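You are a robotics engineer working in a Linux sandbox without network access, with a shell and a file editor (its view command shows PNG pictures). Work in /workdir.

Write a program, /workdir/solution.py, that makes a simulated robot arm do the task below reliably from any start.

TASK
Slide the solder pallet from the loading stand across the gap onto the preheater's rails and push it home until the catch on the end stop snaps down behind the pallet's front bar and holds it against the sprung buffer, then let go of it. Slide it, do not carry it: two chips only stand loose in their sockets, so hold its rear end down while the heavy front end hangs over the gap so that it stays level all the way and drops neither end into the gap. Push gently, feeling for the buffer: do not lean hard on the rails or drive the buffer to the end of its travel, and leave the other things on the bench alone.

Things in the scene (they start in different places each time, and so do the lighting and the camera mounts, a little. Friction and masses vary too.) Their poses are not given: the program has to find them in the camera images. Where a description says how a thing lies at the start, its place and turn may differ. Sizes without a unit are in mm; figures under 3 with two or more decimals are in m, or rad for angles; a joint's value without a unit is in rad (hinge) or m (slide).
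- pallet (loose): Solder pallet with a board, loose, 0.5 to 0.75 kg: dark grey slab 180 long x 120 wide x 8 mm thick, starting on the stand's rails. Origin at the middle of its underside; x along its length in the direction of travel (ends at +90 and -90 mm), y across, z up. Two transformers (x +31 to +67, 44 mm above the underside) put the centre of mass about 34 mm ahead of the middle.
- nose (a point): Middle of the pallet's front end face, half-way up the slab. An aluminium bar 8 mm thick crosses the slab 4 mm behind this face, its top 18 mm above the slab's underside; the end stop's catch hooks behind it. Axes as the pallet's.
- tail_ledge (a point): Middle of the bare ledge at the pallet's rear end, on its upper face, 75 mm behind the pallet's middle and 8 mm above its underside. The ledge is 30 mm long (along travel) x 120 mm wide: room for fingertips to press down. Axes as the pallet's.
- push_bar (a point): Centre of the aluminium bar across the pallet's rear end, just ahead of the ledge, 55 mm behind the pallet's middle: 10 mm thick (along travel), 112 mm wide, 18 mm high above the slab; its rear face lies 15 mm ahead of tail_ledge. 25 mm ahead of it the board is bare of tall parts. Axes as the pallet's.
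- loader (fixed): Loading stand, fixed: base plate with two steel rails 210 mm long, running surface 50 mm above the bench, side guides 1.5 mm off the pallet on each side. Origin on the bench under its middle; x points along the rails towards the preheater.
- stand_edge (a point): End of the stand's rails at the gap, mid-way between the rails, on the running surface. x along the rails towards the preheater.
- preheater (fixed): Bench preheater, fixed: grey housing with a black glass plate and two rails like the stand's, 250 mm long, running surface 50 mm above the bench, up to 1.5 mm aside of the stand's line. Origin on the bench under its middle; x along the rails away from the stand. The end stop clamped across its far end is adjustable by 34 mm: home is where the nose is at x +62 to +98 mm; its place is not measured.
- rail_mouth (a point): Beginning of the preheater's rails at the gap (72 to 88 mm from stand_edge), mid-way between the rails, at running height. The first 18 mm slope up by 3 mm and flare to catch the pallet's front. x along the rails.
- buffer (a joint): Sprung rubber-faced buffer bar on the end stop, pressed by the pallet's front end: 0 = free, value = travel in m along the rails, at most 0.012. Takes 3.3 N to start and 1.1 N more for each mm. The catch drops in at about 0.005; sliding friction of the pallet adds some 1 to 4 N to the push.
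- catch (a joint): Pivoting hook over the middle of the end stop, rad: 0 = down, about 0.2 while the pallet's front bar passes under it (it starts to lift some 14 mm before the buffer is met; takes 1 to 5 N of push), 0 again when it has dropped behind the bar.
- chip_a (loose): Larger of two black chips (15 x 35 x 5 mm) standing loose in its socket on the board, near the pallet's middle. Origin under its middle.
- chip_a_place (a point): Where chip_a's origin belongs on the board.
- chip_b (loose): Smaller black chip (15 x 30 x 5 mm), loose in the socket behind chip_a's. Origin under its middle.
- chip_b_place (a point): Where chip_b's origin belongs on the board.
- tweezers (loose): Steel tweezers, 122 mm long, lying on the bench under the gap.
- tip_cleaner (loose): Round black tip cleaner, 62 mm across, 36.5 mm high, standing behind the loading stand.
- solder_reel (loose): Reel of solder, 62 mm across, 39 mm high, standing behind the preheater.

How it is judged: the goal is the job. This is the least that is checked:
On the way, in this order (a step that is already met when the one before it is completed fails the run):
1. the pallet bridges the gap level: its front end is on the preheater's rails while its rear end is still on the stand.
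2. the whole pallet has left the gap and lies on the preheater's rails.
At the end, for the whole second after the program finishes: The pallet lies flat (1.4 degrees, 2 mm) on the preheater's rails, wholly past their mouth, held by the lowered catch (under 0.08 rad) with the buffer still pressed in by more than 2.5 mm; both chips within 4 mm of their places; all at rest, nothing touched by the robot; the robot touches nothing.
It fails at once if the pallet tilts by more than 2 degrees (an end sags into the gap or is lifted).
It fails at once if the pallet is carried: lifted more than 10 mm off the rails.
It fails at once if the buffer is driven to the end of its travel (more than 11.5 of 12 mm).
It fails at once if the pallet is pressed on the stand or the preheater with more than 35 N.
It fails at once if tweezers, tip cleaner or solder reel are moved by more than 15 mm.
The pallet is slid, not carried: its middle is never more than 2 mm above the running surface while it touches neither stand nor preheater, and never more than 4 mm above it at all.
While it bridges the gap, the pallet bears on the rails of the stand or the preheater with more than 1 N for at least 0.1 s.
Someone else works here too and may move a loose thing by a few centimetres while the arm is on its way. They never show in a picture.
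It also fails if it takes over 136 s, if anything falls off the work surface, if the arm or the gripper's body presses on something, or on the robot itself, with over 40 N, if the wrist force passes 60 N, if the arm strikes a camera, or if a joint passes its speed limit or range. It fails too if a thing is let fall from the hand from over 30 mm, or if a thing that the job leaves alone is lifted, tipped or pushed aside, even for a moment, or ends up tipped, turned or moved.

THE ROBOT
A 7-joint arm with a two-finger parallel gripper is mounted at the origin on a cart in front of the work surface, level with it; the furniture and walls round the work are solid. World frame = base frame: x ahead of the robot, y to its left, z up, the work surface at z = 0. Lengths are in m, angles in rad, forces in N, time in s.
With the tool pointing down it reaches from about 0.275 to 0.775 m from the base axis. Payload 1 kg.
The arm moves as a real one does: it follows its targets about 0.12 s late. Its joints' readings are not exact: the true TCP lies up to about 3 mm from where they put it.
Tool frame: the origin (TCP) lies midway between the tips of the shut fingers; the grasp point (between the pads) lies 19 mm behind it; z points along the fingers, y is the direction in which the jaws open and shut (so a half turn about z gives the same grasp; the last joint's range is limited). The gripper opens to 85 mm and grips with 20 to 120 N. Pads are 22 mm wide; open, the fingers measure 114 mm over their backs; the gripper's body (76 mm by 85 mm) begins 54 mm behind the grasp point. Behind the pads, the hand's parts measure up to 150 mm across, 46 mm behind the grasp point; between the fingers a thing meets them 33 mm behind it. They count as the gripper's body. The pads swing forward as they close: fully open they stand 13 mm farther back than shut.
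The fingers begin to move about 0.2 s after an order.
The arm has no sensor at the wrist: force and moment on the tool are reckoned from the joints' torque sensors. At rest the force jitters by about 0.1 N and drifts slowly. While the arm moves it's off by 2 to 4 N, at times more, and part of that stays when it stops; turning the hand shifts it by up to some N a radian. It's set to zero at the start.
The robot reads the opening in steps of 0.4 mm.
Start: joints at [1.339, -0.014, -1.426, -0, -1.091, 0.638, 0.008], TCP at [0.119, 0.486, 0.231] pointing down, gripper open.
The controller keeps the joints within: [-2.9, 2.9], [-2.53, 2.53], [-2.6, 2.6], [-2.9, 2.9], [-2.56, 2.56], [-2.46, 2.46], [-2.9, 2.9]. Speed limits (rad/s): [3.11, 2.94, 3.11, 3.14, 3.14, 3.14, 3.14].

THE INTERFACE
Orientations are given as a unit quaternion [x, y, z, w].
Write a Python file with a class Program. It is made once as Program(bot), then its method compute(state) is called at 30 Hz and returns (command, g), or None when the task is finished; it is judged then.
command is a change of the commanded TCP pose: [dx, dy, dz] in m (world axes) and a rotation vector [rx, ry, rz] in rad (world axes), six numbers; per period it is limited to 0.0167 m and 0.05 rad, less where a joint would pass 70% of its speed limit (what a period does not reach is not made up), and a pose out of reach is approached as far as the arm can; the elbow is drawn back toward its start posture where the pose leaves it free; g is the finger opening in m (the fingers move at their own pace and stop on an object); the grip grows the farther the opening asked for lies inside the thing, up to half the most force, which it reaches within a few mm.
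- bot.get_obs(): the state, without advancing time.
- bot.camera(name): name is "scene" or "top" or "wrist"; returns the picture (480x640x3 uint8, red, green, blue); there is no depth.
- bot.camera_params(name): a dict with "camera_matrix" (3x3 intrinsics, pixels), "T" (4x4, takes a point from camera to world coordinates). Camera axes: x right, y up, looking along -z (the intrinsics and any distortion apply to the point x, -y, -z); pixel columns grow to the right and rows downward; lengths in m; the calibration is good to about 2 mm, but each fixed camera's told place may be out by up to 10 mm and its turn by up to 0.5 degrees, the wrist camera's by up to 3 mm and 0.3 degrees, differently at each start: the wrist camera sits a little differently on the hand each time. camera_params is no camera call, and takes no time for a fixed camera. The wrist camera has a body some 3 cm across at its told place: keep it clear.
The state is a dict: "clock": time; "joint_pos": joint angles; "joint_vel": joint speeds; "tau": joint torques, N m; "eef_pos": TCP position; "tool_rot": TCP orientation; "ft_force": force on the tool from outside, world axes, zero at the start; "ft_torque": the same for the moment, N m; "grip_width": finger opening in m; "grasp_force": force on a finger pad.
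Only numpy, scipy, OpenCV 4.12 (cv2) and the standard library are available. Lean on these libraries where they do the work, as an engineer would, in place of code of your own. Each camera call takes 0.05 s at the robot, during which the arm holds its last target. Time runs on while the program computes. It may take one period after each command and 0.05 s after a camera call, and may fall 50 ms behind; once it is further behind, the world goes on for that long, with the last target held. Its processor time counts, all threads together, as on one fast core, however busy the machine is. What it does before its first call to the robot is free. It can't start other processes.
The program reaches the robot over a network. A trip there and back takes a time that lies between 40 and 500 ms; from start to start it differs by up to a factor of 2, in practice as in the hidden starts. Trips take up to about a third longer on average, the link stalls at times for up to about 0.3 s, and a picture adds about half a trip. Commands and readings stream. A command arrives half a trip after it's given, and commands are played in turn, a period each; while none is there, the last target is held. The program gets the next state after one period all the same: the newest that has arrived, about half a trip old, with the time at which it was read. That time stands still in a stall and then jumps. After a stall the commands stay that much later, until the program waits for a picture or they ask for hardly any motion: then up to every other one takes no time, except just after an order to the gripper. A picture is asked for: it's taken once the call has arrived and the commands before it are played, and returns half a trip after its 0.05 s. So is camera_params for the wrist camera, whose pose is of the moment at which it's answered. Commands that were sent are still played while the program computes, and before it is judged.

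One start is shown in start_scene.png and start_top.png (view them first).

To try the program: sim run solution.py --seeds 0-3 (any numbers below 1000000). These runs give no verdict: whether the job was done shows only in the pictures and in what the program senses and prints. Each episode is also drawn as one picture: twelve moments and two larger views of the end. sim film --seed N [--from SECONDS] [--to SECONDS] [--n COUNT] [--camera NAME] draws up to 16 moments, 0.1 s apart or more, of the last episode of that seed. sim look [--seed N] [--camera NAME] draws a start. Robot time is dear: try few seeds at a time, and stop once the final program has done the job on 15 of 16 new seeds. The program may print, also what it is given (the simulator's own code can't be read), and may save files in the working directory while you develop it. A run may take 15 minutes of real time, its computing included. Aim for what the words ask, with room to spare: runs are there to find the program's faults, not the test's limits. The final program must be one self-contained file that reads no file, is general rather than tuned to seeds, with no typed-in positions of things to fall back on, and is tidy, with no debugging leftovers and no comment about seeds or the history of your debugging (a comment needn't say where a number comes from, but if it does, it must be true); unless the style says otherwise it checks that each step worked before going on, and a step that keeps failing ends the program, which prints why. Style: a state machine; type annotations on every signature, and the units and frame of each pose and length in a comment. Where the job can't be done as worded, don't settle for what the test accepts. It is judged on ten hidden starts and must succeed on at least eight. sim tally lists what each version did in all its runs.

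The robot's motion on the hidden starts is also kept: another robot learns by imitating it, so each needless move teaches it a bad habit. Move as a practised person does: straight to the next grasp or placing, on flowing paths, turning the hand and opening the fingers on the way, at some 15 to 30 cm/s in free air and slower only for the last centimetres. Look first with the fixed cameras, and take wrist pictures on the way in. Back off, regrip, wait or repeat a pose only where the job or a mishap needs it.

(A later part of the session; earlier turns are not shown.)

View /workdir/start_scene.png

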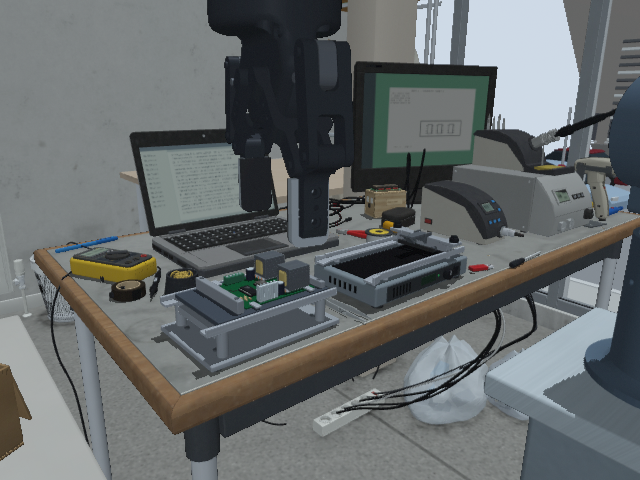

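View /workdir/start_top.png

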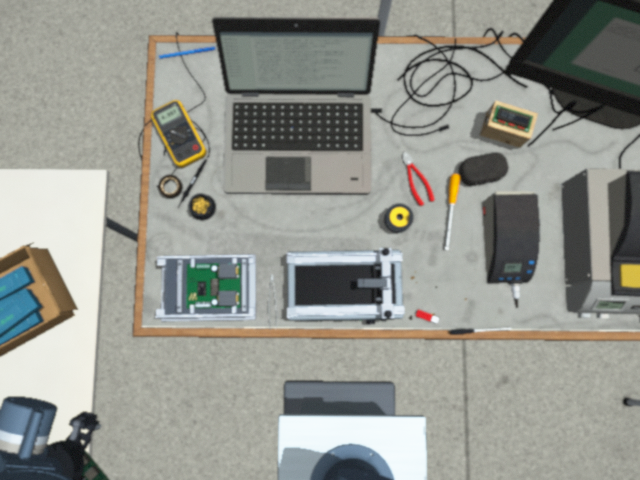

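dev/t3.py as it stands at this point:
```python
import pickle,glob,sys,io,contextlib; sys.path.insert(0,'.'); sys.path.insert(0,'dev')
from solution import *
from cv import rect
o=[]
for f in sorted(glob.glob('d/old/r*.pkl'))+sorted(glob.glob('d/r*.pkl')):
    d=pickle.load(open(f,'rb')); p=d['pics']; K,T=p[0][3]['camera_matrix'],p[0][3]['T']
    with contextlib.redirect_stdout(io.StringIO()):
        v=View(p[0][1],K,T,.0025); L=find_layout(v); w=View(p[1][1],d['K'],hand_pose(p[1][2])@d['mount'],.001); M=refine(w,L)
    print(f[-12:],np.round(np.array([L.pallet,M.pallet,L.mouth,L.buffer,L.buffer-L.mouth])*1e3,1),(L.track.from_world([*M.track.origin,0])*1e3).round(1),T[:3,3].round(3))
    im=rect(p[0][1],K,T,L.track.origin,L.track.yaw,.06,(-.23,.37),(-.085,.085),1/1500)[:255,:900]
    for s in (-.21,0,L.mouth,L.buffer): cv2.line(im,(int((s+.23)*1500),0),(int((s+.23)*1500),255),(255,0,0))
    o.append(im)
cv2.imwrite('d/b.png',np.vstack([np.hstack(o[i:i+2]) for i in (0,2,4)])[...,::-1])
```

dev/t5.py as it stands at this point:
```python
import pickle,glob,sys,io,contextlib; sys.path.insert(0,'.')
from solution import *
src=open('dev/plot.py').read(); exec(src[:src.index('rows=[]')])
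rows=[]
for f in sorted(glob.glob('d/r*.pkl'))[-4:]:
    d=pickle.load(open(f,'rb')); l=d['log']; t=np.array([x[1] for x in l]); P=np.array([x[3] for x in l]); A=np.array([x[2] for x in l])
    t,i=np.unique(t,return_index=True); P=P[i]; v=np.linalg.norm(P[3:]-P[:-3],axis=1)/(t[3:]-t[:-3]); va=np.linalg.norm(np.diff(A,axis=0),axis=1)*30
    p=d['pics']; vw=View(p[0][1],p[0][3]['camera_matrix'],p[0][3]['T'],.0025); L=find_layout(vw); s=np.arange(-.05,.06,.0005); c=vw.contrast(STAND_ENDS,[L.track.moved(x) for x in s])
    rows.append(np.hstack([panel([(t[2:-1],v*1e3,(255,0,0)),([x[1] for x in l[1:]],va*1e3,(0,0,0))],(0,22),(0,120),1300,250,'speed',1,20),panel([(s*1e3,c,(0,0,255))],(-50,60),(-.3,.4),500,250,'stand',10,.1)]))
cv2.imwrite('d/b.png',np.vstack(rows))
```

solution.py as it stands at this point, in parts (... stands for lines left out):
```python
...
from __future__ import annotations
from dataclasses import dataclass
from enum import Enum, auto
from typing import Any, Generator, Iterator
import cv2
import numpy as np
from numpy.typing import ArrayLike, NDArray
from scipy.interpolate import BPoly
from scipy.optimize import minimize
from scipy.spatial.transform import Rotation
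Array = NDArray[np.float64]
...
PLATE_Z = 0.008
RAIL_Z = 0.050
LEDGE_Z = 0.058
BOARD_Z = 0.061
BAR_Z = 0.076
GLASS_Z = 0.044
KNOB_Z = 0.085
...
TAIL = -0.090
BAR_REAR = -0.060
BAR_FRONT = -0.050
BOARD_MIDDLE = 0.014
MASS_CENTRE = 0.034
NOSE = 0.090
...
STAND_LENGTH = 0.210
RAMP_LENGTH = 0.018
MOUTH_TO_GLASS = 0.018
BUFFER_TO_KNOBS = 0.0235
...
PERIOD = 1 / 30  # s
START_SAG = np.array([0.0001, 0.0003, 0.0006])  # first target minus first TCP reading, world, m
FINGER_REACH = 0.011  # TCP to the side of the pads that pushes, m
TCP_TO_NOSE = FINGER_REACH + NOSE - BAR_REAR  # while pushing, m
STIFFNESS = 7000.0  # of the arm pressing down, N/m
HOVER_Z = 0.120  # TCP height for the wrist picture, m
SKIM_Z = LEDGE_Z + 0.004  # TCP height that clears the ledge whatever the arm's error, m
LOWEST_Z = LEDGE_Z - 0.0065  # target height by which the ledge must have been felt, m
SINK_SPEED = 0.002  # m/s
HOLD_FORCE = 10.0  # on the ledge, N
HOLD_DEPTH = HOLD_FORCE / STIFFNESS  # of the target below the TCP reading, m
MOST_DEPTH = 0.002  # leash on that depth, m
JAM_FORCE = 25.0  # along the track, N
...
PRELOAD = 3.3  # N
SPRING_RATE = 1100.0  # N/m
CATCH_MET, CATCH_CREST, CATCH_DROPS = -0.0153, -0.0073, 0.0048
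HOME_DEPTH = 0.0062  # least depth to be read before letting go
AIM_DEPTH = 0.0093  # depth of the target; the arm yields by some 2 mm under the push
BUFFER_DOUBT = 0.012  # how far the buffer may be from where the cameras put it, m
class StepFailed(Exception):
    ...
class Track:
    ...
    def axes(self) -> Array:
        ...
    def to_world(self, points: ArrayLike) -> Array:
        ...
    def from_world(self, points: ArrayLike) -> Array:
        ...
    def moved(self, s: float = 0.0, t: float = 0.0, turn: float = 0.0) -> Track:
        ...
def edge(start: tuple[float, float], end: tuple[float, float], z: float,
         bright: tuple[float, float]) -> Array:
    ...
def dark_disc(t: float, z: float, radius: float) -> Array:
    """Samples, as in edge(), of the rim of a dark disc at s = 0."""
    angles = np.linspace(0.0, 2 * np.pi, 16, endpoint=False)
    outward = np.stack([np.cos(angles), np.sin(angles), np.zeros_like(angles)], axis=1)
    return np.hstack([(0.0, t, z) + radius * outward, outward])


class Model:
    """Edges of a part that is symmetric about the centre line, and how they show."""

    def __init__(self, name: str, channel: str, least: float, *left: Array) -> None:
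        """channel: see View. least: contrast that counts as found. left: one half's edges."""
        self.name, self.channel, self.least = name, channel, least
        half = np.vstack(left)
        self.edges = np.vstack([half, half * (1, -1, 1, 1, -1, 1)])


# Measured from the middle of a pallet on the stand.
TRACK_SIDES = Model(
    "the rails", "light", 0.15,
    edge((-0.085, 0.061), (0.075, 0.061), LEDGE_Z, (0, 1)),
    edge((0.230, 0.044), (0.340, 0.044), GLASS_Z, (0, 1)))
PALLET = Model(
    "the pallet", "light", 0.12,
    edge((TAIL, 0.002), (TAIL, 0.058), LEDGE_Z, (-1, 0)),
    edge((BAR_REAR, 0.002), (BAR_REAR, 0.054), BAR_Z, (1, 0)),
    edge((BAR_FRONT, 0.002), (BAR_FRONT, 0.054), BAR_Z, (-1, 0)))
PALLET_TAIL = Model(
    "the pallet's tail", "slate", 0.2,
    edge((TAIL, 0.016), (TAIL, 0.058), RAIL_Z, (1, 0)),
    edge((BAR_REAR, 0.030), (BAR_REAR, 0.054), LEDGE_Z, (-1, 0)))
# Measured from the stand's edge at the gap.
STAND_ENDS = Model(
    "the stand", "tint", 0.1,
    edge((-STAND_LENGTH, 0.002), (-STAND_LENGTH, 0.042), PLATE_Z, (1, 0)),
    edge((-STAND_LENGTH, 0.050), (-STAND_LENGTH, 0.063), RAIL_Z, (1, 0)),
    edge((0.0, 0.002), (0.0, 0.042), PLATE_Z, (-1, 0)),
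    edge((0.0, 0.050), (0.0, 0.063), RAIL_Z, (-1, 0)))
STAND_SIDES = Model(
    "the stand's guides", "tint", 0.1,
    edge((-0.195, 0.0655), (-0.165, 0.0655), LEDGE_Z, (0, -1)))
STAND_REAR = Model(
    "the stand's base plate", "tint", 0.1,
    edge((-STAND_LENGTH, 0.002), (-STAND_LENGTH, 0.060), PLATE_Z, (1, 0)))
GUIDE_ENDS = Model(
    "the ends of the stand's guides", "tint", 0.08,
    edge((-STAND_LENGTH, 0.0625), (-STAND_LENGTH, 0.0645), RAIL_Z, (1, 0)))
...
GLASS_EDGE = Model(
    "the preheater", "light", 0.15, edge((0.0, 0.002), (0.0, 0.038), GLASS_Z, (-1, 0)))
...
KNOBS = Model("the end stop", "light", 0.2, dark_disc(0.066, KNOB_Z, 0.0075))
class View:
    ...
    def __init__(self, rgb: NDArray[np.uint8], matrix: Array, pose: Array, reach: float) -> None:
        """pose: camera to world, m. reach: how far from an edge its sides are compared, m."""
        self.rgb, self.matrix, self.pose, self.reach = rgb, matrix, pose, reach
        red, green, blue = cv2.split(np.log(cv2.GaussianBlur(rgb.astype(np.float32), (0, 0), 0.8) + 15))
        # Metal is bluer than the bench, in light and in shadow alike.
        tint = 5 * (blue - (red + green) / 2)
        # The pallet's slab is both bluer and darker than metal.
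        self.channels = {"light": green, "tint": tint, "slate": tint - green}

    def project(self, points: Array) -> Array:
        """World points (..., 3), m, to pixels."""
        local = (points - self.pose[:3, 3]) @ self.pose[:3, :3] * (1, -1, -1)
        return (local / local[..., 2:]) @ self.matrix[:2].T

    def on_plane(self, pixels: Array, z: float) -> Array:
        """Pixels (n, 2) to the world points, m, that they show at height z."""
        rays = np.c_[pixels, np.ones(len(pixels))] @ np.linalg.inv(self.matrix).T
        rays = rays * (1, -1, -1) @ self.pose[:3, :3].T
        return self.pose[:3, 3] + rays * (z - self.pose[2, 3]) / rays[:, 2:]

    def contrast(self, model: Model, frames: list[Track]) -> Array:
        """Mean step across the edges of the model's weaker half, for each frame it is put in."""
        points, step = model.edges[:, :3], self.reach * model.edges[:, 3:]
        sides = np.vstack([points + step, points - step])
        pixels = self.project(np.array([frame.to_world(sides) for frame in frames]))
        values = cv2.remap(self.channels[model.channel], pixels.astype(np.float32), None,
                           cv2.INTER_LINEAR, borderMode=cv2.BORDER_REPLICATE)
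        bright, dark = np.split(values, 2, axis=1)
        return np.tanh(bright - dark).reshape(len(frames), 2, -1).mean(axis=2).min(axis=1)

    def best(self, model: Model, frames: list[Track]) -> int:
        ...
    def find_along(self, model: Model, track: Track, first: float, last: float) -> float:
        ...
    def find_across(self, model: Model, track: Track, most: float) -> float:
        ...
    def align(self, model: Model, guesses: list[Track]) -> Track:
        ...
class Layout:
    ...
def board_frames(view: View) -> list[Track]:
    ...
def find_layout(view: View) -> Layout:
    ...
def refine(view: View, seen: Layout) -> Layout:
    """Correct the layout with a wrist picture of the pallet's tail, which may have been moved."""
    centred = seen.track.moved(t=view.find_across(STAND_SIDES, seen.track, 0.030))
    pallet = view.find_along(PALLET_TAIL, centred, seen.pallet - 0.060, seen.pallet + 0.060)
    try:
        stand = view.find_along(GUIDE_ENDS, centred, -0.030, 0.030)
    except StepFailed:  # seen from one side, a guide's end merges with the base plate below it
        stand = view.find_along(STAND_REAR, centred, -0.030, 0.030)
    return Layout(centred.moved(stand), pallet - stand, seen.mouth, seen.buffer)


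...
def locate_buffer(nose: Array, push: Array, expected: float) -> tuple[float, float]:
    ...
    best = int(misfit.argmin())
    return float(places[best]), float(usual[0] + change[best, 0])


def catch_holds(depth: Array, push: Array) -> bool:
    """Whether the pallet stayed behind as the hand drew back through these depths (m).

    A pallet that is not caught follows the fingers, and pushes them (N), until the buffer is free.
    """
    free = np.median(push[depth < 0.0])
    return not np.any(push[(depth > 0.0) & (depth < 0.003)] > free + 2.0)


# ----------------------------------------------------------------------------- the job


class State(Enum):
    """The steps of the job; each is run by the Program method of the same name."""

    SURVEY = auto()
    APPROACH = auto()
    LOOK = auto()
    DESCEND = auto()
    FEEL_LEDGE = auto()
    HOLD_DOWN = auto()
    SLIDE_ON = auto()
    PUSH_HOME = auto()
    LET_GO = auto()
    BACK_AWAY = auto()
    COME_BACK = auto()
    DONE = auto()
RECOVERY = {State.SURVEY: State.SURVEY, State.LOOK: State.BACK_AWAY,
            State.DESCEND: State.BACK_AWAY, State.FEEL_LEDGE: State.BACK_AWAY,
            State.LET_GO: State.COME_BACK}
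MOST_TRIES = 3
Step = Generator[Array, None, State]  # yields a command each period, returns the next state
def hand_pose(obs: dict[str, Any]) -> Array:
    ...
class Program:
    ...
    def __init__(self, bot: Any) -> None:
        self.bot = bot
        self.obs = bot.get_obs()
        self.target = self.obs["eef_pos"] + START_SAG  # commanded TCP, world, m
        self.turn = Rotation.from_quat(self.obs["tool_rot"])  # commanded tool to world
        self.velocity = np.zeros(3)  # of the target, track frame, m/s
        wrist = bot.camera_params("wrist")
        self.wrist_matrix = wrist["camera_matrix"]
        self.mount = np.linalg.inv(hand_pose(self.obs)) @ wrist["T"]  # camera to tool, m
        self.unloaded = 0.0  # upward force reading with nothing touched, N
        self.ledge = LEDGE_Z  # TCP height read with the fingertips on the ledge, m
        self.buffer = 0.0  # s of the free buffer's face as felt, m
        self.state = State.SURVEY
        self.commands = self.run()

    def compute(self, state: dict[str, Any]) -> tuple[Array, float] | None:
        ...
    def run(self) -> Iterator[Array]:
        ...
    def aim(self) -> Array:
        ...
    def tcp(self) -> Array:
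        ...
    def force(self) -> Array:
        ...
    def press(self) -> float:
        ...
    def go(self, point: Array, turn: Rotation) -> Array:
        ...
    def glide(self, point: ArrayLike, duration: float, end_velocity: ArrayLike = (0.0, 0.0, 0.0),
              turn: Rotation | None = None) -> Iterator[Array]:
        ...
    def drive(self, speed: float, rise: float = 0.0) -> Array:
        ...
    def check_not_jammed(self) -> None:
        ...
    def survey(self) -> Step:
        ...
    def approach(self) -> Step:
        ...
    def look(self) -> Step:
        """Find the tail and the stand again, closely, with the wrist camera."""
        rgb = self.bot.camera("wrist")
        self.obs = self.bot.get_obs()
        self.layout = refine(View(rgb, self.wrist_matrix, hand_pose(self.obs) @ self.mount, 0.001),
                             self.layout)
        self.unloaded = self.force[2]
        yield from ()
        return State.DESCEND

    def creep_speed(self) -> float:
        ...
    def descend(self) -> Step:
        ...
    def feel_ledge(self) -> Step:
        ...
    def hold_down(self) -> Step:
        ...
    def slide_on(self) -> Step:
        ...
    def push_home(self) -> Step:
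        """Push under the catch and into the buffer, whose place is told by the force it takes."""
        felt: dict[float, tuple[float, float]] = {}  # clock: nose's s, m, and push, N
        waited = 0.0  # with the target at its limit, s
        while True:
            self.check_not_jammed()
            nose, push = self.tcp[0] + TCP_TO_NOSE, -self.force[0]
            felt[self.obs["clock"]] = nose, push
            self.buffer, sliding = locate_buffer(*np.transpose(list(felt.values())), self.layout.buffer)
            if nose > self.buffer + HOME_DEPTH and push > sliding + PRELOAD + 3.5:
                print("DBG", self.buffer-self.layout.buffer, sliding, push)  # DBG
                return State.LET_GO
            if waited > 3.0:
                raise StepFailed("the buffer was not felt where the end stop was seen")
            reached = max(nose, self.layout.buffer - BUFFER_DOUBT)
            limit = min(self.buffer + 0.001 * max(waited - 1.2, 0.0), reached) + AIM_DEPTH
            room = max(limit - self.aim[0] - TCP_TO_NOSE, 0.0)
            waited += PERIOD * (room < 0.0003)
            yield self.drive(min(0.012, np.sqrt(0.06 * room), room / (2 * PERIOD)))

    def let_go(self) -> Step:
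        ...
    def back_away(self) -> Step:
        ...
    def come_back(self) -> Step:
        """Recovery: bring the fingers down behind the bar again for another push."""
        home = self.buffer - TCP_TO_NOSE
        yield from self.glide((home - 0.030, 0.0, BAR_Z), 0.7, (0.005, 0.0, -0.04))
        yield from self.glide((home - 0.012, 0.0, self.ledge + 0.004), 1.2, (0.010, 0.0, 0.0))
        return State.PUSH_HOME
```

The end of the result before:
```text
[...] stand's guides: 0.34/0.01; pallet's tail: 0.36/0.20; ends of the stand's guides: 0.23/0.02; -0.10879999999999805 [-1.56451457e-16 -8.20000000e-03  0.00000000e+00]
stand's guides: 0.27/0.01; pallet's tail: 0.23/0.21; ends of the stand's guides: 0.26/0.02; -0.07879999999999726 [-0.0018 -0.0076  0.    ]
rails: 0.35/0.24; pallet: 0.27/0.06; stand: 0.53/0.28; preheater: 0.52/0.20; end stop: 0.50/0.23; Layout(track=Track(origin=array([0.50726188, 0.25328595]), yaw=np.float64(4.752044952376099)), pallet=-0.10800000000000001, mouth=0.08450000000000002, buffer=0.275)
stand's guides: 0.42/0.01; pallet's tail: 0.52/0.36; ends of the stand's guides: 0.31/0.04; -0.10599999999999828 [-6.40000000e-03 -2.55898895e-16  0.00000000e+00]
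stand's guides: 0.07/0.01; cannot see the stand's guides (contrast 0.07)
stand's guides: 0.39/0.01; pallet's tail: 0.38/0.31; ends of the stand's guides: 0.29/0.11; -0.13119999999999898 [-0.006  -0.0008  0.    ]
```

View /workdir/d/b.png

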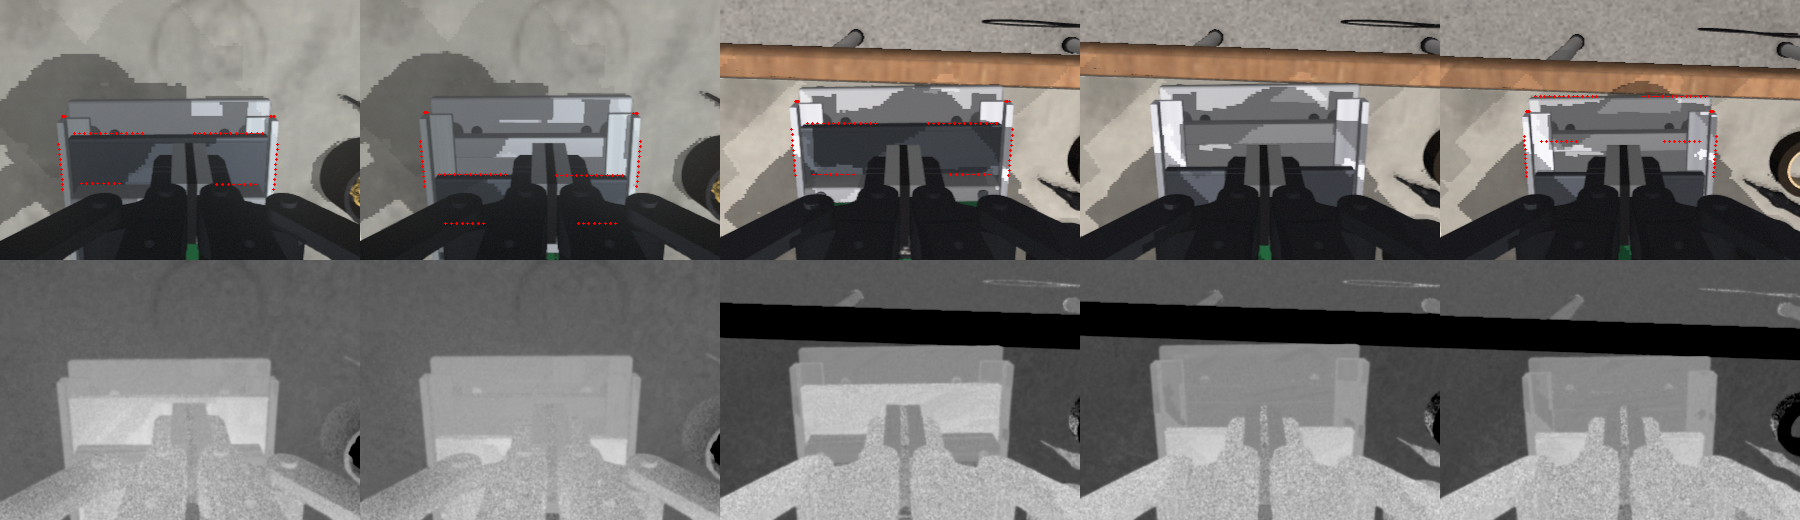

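```bash
cd /workdir; cat > dev/edit6.py <<'E'
s=open('solution.py').read()
def rep(a,b):
    global s
    assert s.count(a)==1,(a,s.count(a)); s=s.replace(a,b)
rep('''    "the pallet's tail", "slate", 0.2,
    edge((TAIL, 0.016), (TAIL, 0.058), RAIL_Z, (1, 0)),
    edge((BAR_REAR, 0.030), (BAR_REAR, 0.054), LEDGE_Z, (-1, 0)))''','''    "the pallet's tail", "slab", 0.15, edge((TAIL, 0.024), (TAIL, 0.057), RAIL_Z, (1, 0)))''')
a=s.index("        red, green, blue = cv2.split(np.log"); b=s.index("    def project")
s=s[:a]+'''        smooth = cv2.GaussianBlur(rgb.astype(np.float32), (0, 0), 1.0)
        red, green, blue = cv2.split(np.log(smooth + 3.0))
        # In light and shadow alike, metal is bluer than the bench and the slab is bluer still.
        self.channels = {"light": np.log(smooth[..., 1] + 15.0), "tint": 5 * (blue - (red + green) / 2)}

'''+s[b:]
rep('''    def contrast(self''','''    def sample(self, channel: str, points: Array) -> Array:
        """The channel's values at world points (m, n, 3), m."""
        return cv2.remap(self.channels[channel], self.project(points).astype(np.float32), None,
                         cv2.INTER_LINEAR, borderMode=cv2.BORDER_REPLICATE)

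    def contrast(self''')
rep('''        pixels = self.project(np.array([frame.to_world(sides) for frame in frames]))
        values = cv2.remap(self.channels[model.channel], pixels.astype(np.float32), None,
                           cv2.INTER_LINEAR, borderMode=cv2.BORDER_REPLICATE)
''','''        values = self.sample(model.channel, np.array([frame.to_world(sides) for frame in frames]))
''')
rep('''    pallet = view.find_along(PALLET_TAIL''','''    guide_tops = STAND_SIDES.edges[:, :3] + 0.002 * STAND_SIDES.edges[:, 3:]
    metal = np.median(view.sample("tint", centred.to_world(guide_tops[None])))
    view.channels["slab"] = np.maximum(view.channels["tint"] - metal, 0.0)
    pallet = view.find_along(PALLET_TAIL''')
rep("self.mount, 0.001)","self.mount, 0.0016)")
a=s.index("    A pallet that is not caught"); b=s.index("# ----------------------------------------------------------------------------- the job")
s=s[:a]+'''    A caught pallet pushes the fingers (N) until it meets the hook and not at all from there on;
    one that is not caught follows them until the buffer is free.
    """
    extra = push - np.median(push[np.argsort(np.abs(depth + 0.001))[:5]])
    short_of_hook = extra[(depth > CATCH_DROPS - 0.0028) & (depth < CATCH_DROPS - 0.0012)]
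    past_hook = extra[depth > CATCH_DROPS + 0.0005]
    return bool(past_hook.size and past_hook.min() > 2.0 and np.all(short_of_hook < 1.2))


'''+s[b:]
open('solution.py','w').write(s)
E
python3 dev/edit6.py
cat > dev/t6.py <<'E'
import pickle,glob,sys,io,contextlib; sys.path.insert(0,'.')
from solution import *
np.set_printoptions(precision=1,suppress=True,linewidth=200)
rng=np.random.default_rng(0)
for f in sorted(glob.glob('d/old/r*.pkl'))+sorted(glob.glob('d/r*.pkl')):
    d=pickle.load(open(f,'rb')); p=d['pics']
    L=find_layout(View(p[0][1],p[0][3]['camera_matrix'],p[0][3]['T'],.0025)); print()
    for q in (p[1:] if 'buf' in d else p[1:2]):
        H=hand_pose(q[2])@d['mount']; M=refine(View(q[1],d['K'],H,.0016),L); E=[]; bad=0
        for k in range(12):
            G=H.copy(); G[2,3]+=rng.uniform(-.003,.003)
            with contextlib.redirect_stdout(io.StringIO()):
                try: N=refine(View(q[1],d['K'],G,.0016),Layout(M.track.moved(L.pallet).moved(*rng.uniform(-.018,.018,2),rng.uniform(-.012,.012)).moved(-L.pallet),L.pallet,0,0))
                except StepFailed as e: bad+=1; continue
            E.append([*M.track.moved(M.pallet-.07).from_world(N.track.to_world([N.pallet-.07,0,0]))[:2],N.pallet-M.pallet])
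        print('| pallet %.1f top %.1f'%(M.pallet*1e3,L.pallet*1e3),'bad',bad,np.abs(E).max(0)*1e3)
    if 'buf' in d:
        l=[x for x in d['log'] if x[0] in('LET_GO','DONE')]; x=np.array([a[3][0]+.161-d['buf'] for a in l]); F=np.array([-a[4][0] for a in l])
        e=F-np.median(F[np.argsort(abs(x+.001))[:5]]); print('   LATCH',catch_holds(x,F),'%.1f'%(x.max()*1e3),e[(x>.002)&(x<.0036)],e[x>.0053].min() if x.max()>.0053 else None)
E
python3 dev/t6.py
```

```text
rails: 0.34/0.22; pallet: 0.30/0.07; stand: 0.20/0.13; preheater: 0.52/0.25; end stop: 0.51/0.24; 
stand's guides: 0.42/0.01; pallet's tail: 0.37/0.06; ends of the stand's guides: 0.36/0.02; | pallet -94.1 top -94.5 bad 0 [0.9 0.5 0.6]
rails: 0.37/0.23; pallet: 0.34/0.14; stand: 0.21/0.14; preheater: 0.59/0.33; end stop: 0.47/0.23; 
stand's guides: 0.37/0.01; pallet's tail: 0.42/0.08; ends of the stand's guides: 0.35/0.03; | pallet -97.2 top -97.0 bad 0 [1.  0.9 0.6]
rails: 0.28/0.13; pallet: 0.24/0.01; stand: 0.20/0.12; preheater: 0.41/0.16; end stop: 0.42/0.16; 
stand's guides: 0.38/0.02; pallet's tail: 0.30/0.07; ends of the stand's guides: 0.28/0.02; | pallet -102.1 top -106.0 bad 0 [1.  0.9 1. ]
   LATCH True 7.2 [-0.4 -0.4 -0.5] 5.853805086380692
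rails: 0.33/0.17; pallet: 0.29/0.09; stand: 0.29/0.13; preheater: 0.57/0.23; end stop: 0.52/0.21; 
stand's guides: 0.38/0.02; pallet's tail: 0.24/0.09; ends of the stand's guides: 0.28/0.02; | pallet -97.0 top -98.0 bad 0 [1.7 0.7 0.6]
   LATCH True 8.1 [-0.4 -0.4] 8.072919040285697
rails: 0.31/0.21; pallet: 0.24/0.04; stand: 0.33/0.13; preheater: 0.49/0.24; end stop: 0.45/0.18; 
stand's guides: 0.36/0.02; pallet's tail: 0.31/0.11; ends of the stand's guides: 0.39/0.01; | pallet -108.2 top -110.5 bad 0 [1.  0.6 0.6]
   LATCH False 19.0 [0.5 0. ] 0.3492881313700198
rails: 0.31/0.21; pallet: 0.29/0.08; stand: 0.25/0.11; preheater: 0.55/0.25; end stop: 0.47/0.19; 
stand's guides: 0.45/0.01; pallet's tail: 0.18/0.06; ends of the stand's guides: 0.35/0.02; | pallet -96.0 top -97.0 bad 1 [1.3 0.5 1. ]
   LATCH True 8.2 [-0.2] 6.312774754231168
rails: 0.31/0.21; pallet: 0.24/0.04; stand: 0.33/0.13; preheater: 0.49/0.24; end stop: 0.45/0.18; 
stand's guides: 0.30/0.04; pallet's tail: 0.30/0.11; ends of the stand's guides: 0.36/0.01; | pallet -107.9 top -110.5 bad 0 [1.1 0.3 0.6]
   LATCH True 8.5 [0.5] 6.96977692522074
rails: 0.28/0.13; pallet: 0.24/0.01; stand: 0.20/0.12; preheater: 0.41/0.16; end stop: 0.42/0.16; 
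stand's guides: 0.38/0.01; pallet's tail: 0.30/0.06; ends of the stand's guides: 0.28/0.02; | pallet -101.8 top -106.0 bad 0 [1.2 0.5 0.3]
   LATCH True 7.6 [0.3 0.2 0.3] 8.095081134415192
rails: 0.26/0.11; pallet: 0.23/0.04; stand: 0.26/0.11; preheater: 0.41/0.16; end stop: 0.40/0.18; 
stand's guides: 0.44/0.02; pallet's tail: 0.37/0.08; ends of the stand's guides: 0.32/0.03; | pallet -108.9 top -112.5 bad 0 [1.  2.9 0.6]
   LATCH True 7.6 [-0.1] 8.165828065483442
rails: 0.32/0.19; pallet: 0.27/0.04; stand: 0.28/0.15; preheater: 0.50/0.22; end stop: 0.46/0.21; 
stand's guides: 0.30/0.01; pallet's tail: 0.36/0.14; ends of the stand's guides: 0.27/0.06; | pallet -104.2 top -107.5 bad 0 [0.7 0.3 0.6]
   LATCH True 7.2 [-0.5 -0.2 -0.2 -0.2] 6.847839568288841
rails: 0.33/0.11; pallet: 0.25/0.04; stand: 0.31/0.14; preheater: 0.49/0.23; end stop: 0.39/0.15; 
stand's guides: 0.41/0.01; pallet's tail: 0.20/0.04; ends of the stand's guides: 0.32/0.04; | pallet -106.8 top -111.0 bad 0 [1.6 0.6 1. ]
stand's guides: 0.37/0.01; pallet's tail: 0.13/0.02; 
Traceback (most recent call last):
  File "/workdir/dev/t6.py", line 9, in <module>
    H=hand_pose(q[2])@d['mount']; M=refine(View(q[1],d['K'],H,.0016),L); E=[]; bad=0
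                                    ~~~~~~^^^^^^^^^^^^^^^^^^^^^^^^^^^^^
  File "/workdir/solution.py", line 275, in refine
    pallet = view.find_along(PALLET_TAIL, centred, seen.pallet - 0.060, seen.pallet + 0.060)
  File "/workdir/solution.py", line 212, in find_along
    return float(places[self.best(model, [track.moved(s) for s in places])])
                        ~~~~~~~~~^^^^^^^^^^^^^^^^^^^^^^^^^^^^^^^^^^^^^^^^^
  File "/workdir/solution.py", line 206, in best
    raise StepFailed(f"cannot see {model.name} (contrast {scores.max():.2f})")
solution.StepFailed: cannot see the pallet's tail (contrast 0.13)
```

```bash
cd /workdir; sed -i 's/(0, 0), 1.0)/(0, 0), 0.8)/; s/"slab", 0.15/"slab", 0.08/' solution.py
cat > dev/t7.py <<'E'
import pickle,glob,sys,io,contextlib; sys.path.insert(0,'.')
from solution import *
src=open('dev/plot.py').read(); exec(src[:src.index('rows=[]')])
S=[]
for f in sorted(glob.glob('d/old/r*.pkl'))+sorted(glob.glob('d/r*.pkl')):
    d=pickle.load(open(f,'rb')); p=d['pics']
    L=find_layout(View(p[0][1],p[0][3]['camera_matrix'],p[0][3]['T'],.0025))
    for i,q in enumerate(p[1:] if 'buf' in d else p[1:2]):
        v=View(q[1],d['K'],hand_pose(q[2])@d['mount'],.0016); M=refine(v,L); s=np.arange(-.07,.06,.0003)
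        S.append((s*1e3,v.contrast(PALLET_TAIL,[M.track.moved(M.pallet+x) for x in s]),(0,0,255) if i else (255,0,0)))
cv2.imwrite('d/b.png',panel(S,(-70,60),(-.1,.5),1300,500,'tail',10,.05))
E
python3 dev/t7.py >/dev/null; python3 dev/t6.py | grep -v ^rails | cut -c1-200
```

View /workdir/d/b.png

```text
stand's guides: 0.42/0.01; pallet's tail: 0.37/0.07; ends of the stand's guides: 0.37/0.02; | pallet -94.1 top -94.5 bad 0 [0.9 0.6 0.6]
stand's guides: 0.37/0.01; pallet's tail: 0.42/0.07; ends of the stand's guides: 0.35/0.02; | pallet -97.2 top -97.0 bad 0 [1.  0.6 0.6]
stand's guides: 0.38/0.01; pallet's tail: 0.31/0.08; ends of the stand's guides: 0.33/0.02; | pallet -101.9 top -104.5 bad 0 [1.  0.4 0.6]
   LATCH True 7.2 [-0.4 -0.4 -0.5] 5.853805086380692
stand's guides: 0.39/0.02; pallet's tail: 0.25/0.09; ends of the stand's guides: 0.27/0.02; | pallet -97.0 top -98.0 bad 0 [1.3 0.9 0.6]
   LATCH True 8.1 [-0.4 -0.4] 8.072919040285697
stand's guides: 0.36/0.02; pallet's tail: 0.32/0.11; ends of the stand's guides: 0.38/0.01; | pallet -108.3 top -110.0 bad 0 [1.2 0.3 0.6]
   LATCH False 19.0 [0.5 0. ] 0.3492881313700198
stand's guides: 0.45/0.01; pallet's tail: 0.17/0.06; ends of the stand's guides: 0.29/0.03; | pallet -96.1 top -97.5 bad 0 [1.2 0.5 1. ]
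   LATCH True 8.2 [-0.2] 6.312774754231168
stand's guides: 0.32/0.03; pallet's tail: 0.31/0.11; ends of the stand's guides: 0.38/0.02; | pallet -108.3 top -110.0 bad 0 [1.1 0.4 0.6]
   LATCH True 8.5 [0.5] 6.96977692522074
stand's guides: 0.39/0.02; pallet's tail: 0.30/0.07; ends of the stand's guides: 0.26/0.02; | pallet -102.2 top -104.5 bad 0 [1.  0.7 0.3]
   LATCH True 7.6 [0.3 0.2 0.3] 8.095081134415192
stand's guides: 0.44/0.03; pallet's tail: 0.37/0.09; ends of the stand's guides: 0.30/0.03; | pallet -108.4 top -112.0 bad 0 [1.  0.4 0.6]
   LATCH True 7.6 [-0.1] 8.165828065483442
stand's guides: 0.31/0.02; pallet's tail: 0.36/0.13; ends of the stand's guides: 0.28/0.06; | pallet -104.2 top -107.5 bad 0 [0.7 0.3 0.6]
   LATCH True 7.2 [-0.5 -0.2 -0.2 -0.2] 6.847839568288841
stand's guides: 0.42/0.02; pallet's tail: 0.21/0.04; ends of the stand's guides: 0.32/0.04; | pallet -106.8 top -111.0 bad 0 [1.6 0.6 1. ]
stand's guides: 0.39/0.01; pallet's tail: 0.12/0.02; ends of the stand's guides: 0.35/0.02; | pallet -77.3 top -111.0 bad 0 [1.7 0.8 1.3]
   LATCH False 4.0 [11.  11.3 11.4 11.5  1.8  1.6  1.2  0.8] None
stand's guides: 0.50/0.01; pallet's tail: 0.31/0.09; ends of the stand's guides: 0.48/0.26; | pallet -105.7 top -108.0 bad 0 [ 1.5  0.9 11.8]
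stand's guides: 0.26/0.01; pallet's tail: 0.40/0.06; ends of the stand's guides: 0.46/0.15; | pallet -76.2 top -108.0 bad 4 [ 1.7  0.4 12.5]
stand's guides: 0.50/0.01; pallet's tail: 0.26/0.04; ends of the stand's guides: 0.40/0.27; | pallet -75.0 top -108.0 bad 0 [ 1.6  0.9 14.4]
   LATCH False 4.0 [11.5 11.6  2.6  2.2  1.3] None
```

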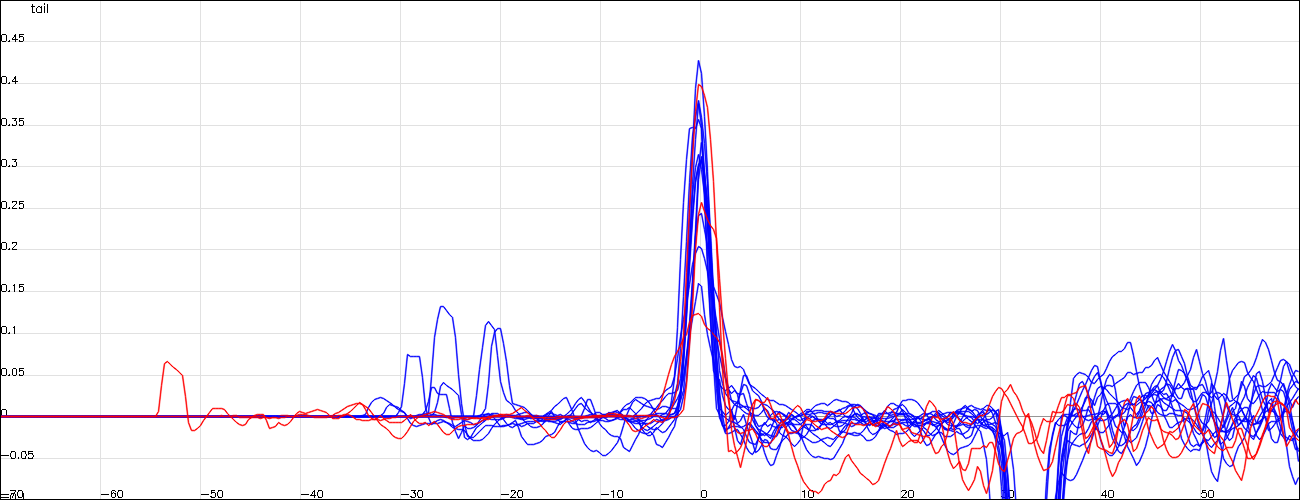

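```bash
cd /workdir; cat > dev/edit7.py <<'E'
s=open('solution.py').read()
def rep(a,b):
    global s
    assert s.count(a)==1,(a,s.count(a)); s=s.replace(a,b)
rep('''        self.channels = {"light": np.log(smooth[..., 1] + 15.0), "tint": 5 * (blue - (red + green) / 2)}
''','''        tint = 5 * (blue - (red + green) / 2)
        # What is yellower than the bench, such as its wooden rim, counts as bench.
        tint = np.maximum(tint, np.float32(np.percentile(tint[::4, ::4], 30)))
        self.channels = {"light": np.log(smooth[..., 1] + 15.0), "tint": tint}
''')
rep("CATCH_DROPS - 0.0028) & (depth < CATCH_DROPS - 0.0012)","CATCH_DROPS - 0.003) & (depth < CATCH_DROPS - 0.0016)")
rep('''        felt: dict[float, tuple[float, float]] = {}  # clock: nose's s, m, and push, N
''','')
rep('''            felt[self.obs["clock"]] = nose, push
            self.buffer, sliding = locate_buffer(*np.transpose(list(felt.values())), self.layout.buffer)
            if nose > self.buffer + HOME_DEPTH and push''','''            if not self.felt or nose > self.felt[-1][0]:
                self.felt.append((nose, push))
            self.buffer, sliding = locate_buffer(*np.transpose(self.felt), self.layout.buffer)
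            if nose > self.buffer + HOME_DEPTH + self.deeper and push''')
rep('''            limit = min(self.buffer + 0.001 * max(waited - 1.2, 0.0), reached) + AIM_DEPTH
''','''            extra = self.deeper + 0.001 * max(waited - 1.2, 0.0)  # in case the arm yields more
            limit = min(self.buffer + extra, reached) + AIM_DEPTH
''')
rep('''        self.buffer = 0.0  # s of the free buffer's face as felt, m
''','''        self.felt: list[tuple[float, float]] = []  # the nose's s, m, and the push there, N
        self.buffer = 0.0  # s of the free buffer's face as felt, m
        self.deeper = 0.0  # how much farther than at first a repeated push goes, m
''')
rep('''        yield from self.glide((home - 0.030, 0.0, BAR_Z), 0.7''','''        self.deeper += 0.0007
        yield from self.glide((home - 0.030, 0.0, BAR_Z), 0.7''')
rep("self.ledge + 0.004), 1.2","self.ledge + 0.006), 1.2")
open('solution.py','w').write(s)
E
python3 dev/edit7.py; python3 dev/t6.py | cut -c1-170; mv d/r*.pkl d/old;  cat solution.py dev/mis.txt dev/wrap.txt > dev/mis.py; sim run dev/mis.py --seeds 8,9 | grep -v drawn; python3 dev/plot.py 2
```

View /workdir/d/a.png

```text
rails: 0.36/0.23; pallet: 0.33/0.07; stand: 0.21/0.13; preheater: 0.55/0.25; end stop: 0.56/0.25; 
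stand's guides: 0.42/0.01; pallet's tail: 0.37/0.07; ends of the stand's guides: 0.37/0.02; | pallet -94.1 top -94.5 bad 0 [0.9 0.6 0.6]
rails: 0.39/0.22; pallet: 0.37/0.14; stand: 0.22/0.14; preheater: 0.62/0.29; end stop: 0.50/0.24; 
stand's guides: 0.37/0.01; pallet's tail: 0.42/0.07; ends of the stand's guides: 0.35/0.02; | pallet -97.2 top -97.0 bad 0 [1.  0.6 0.6]
rails: 0.30/0.13; pallet: 0.27/0.03; stand: 0.21/0.14; preheater: 0.43/0.13; end stop: 0.45/0.17; 
stand's guides: 0.38/0.01; pallet's tail: 0.31/0.08; ends of the stand's guides: 0.33/0.02; | pallet -101.9 top -104.5 bad 0 [1.  0.4 0.6]
   LATCH True 7.2 [-0.4 -0.4 -0.5] 5.853805086380692
rails: 0.35/0.17; pallet: 0.31/0.08; stand: 0.31/0.12; preheater: 0.60/0.26; end stop: 0.55/0.24; 
stand's guides: 0.39/0.02; pallet's tail: 0.25/0.09; ends of the stand's guides: 0.27/0.02; | pallet -97.0 top -98.0 bad 0 [1.3 0.9 0.6]
   LATCH True 8.1 [-0.4 -0.4] 8.072919040285697
rails: 0.33/0.21; pallet: 0.26/0.03; stand: 0.35/0.11; preheater: 0.52/0.24; end stop: 0.49/0.18; 
stand's guides: 0.36/0.01; pallet's tail: 0.32/0.11; ends of the stand's guides: 0.38/0.01; | pallet -108.3 top -110.0 bad 0 [1.2 0.3 0.6]
   LATCH False 19.0 [0.5 0. ] 0.3492881313700198
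rails: 0.33/0.21; pallet: 0.32/0.02; stand: 0.27/0.11; preheater: 0.58/0.26; end stop: 0.49/0.14; 
stand's guides: 0.45/0.01; pallet's tail: 0.17/0.06; ends of the stand's guides: 0.29/0.03; | pallet -96.1 top -97.5 bad 0 [1.2 0.5 1. ]
   LATCH True 8.2 [-0.2] 6.312774754231168
rails: 0.33/0.21; pallet: 0.26/0.03; stand: 0.35/0.11; preheater: 0.52/0.24; end stop: 0.49/0.18; 
stand's guides: 0.32/0.03; pallet's tail: 0.31/0.11; ends of the stand's guides: 0.38/0.02; | pallet -108.3 top -110.0 bad 0 [1.1 0.4 0.6]
   LATCH True 8.5 [0.5] 6.96977692522074
rails: 0.30/0.13; pallet: 0.27/0.03; stand: 0.21/0.14; preheater: 0.43/0.13; end stop: 0.45/0.17; 
stand's guides: 0.38/0.01; pallet's tail: 0.30/0.07; ends of the stand's guides: 0.26/0.02; | pallet -102.2 top -104.5 bad 0 [1.  0.7 0.3]
   LATCH True 7.6 [0.3 0.2 0.3] 8.095081134415192
rails: 0.28/0.08; pallet: 0.25/0.01; stand: 0.28/0.11; preheater: 0.43/0.16; end stop: 0.44/0.18; 
stand's guides: 0.44/0.02; pallet's tail: 0.37/0.09; ends of the stand's guides: 0.30/0.03; | pallet -108.4 top -112.0 bad 0 [1.  0.4 0.6]
   LATCH True 7.6 [-0.1] 8.165828065483442
rails: 0.34/0.19; pallet: 0.30/0.03; stand: 0.30/0.15; preheater: 0.53/0.21; end stop: 0.50/0.22; 
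stand's guides: 0.31/0.02; pallet's tail: 0.36/0.13; ends of the stand's guides: 0.28/0.06; | pallet -104.2 top -107.5 bad 0 [0.7 0.3 0.6]
   LATCH True 7.2 [-0.5 -0.2 -0.2 -0.2] 6.847839568288841
rails: 0.36/0.11; pallet: 0.27/0.03; stand: 0.33/0.13; preheater: 0.52/0.23; end stop: 0.38/0.17; 
stand's guides: 0.42/0.02; pallet's tail: 0.21/0.04; ends of the stand's guides: 0.32/0.04; | pallet -106.8 top -111.0 bad 0 [1.6 0.6 1. ]
stand's guides: 0.39/0.01; pallet's tail: 0.12/0.02; ends of the stand's guides: 0.35/0.02; | pallet -77.3 top -111.0 bad 0 [1.7 0.8 1.3]
   LATCH False 4.0 [11.  11.3 11.4 11.5  1.8  1.6  1.2  0.8] None
rails: 0.35/0.24; pallet: 0.27/0.06; stand: 0.42/0.10; preheater: 0.52/0.20; end stop: 0.50/0.23; 
stand's guides: 0.42/0.01; pallet's tail: 0.30/0.09; ends of the stand's guides: 0.43/0.04; | pallet -105.8 top -110.0 bad 0 [1.5 0.7 1. ]
stand's guides: 0.17/0.01; pallet's tail: 0.40/0.06; ends of the stand's guides: 0.38/0.01; | pallet -76.3 top -110.0 bad 6 [1.7 0.4 1. ]
stand's guides: 0.44/0.01; pallet's tail: 0.25/0.04; ends of the stand's guides: 0.37/0.02; | pallet -75.0 top -110.0 bad 0 [1.6 1.3 1. ]
   LATCH False 4.0 [11.5 11.6  2.6  2.2  1.3] None
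seed 8: ran (34.66 s)
  peaks (forces smoothed over 0.04 s; joint_speed as a share of its limit): {'wrist_N': 13.99, 'joint_speed': 0.2}
  printed:
    rails: 0.35/0.24; pallet: 0.27/0.06; stand: 0.42/0.10; preheater: 0.52/0.20; end stop: 0.50/0.23; stand's guides: 0.42/0.01; pallet's tail: 0.31/0.08; ends of the stand's guides: 0.43/0.05; moved from -0.10576000000000235
    stand's guides: 0.15/0.01; pallet's tail: 0.37/0.08; ends of the stand's guides: 0.38/0.01; LET_GO failed, trying again: the catch did not hold the pallet
    DBG 0.0008000000000000229 3.142331325269037 11.100544437693873
    The pallet is home and the catch holds it.
    pallet -0.07600000000000352 ledge 0.057248292668371906 t 33.0
    /workdir/d/r1799226723.764.pkl
seed 9: ran (35.79 s)
  peaks (forces smoothed over 0.04 s; joint_speed as a share of its limit): {'wrist_N': 17.61, 'joint_speed': 0.21}
  printed:
    rails: 0.36/0.11; pallet: 0.27/0.03; stand: 0.33/0.13; preheater: 0.52/0.23; end stop: 0.38/0.17; stand's guides: 0.42/0.02; pallet's tail: 0.19/0.05; ends of the stand's guides: 0.33/0.03; moved from -0.10644000000000271
    stand's guides: 0.40/0.01; pallet's tail: 0.14/0.02; ends of the stand's guides: 0.36/0.02; LET_GO failed, trying again: the catch did not hold the pallet
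    DBG 0.0024000000000000132 3.521988506845152 12.668169748032986
    The pallet is home and the catch holds it.
    pallet -0.07476000000000393 ledge 0.05731596865304833 t 34.0
    /workdir/d/r1799226723.723.pkl
2 run
6723.723.pkl depth max 8.6 buf-vision 2.4 press max 12.7 push max 14.3 side 4.5 press min over gap 7.9 press at 175 -2.3 z rise in hold 0.09
6723.764.pkl depth max 7.6 buf-vision 0.8 press max 10.9 push max 11.6 side 6.0 press min over gap 8.4 press at 175 -0.9 z rise in hold 0.11
```

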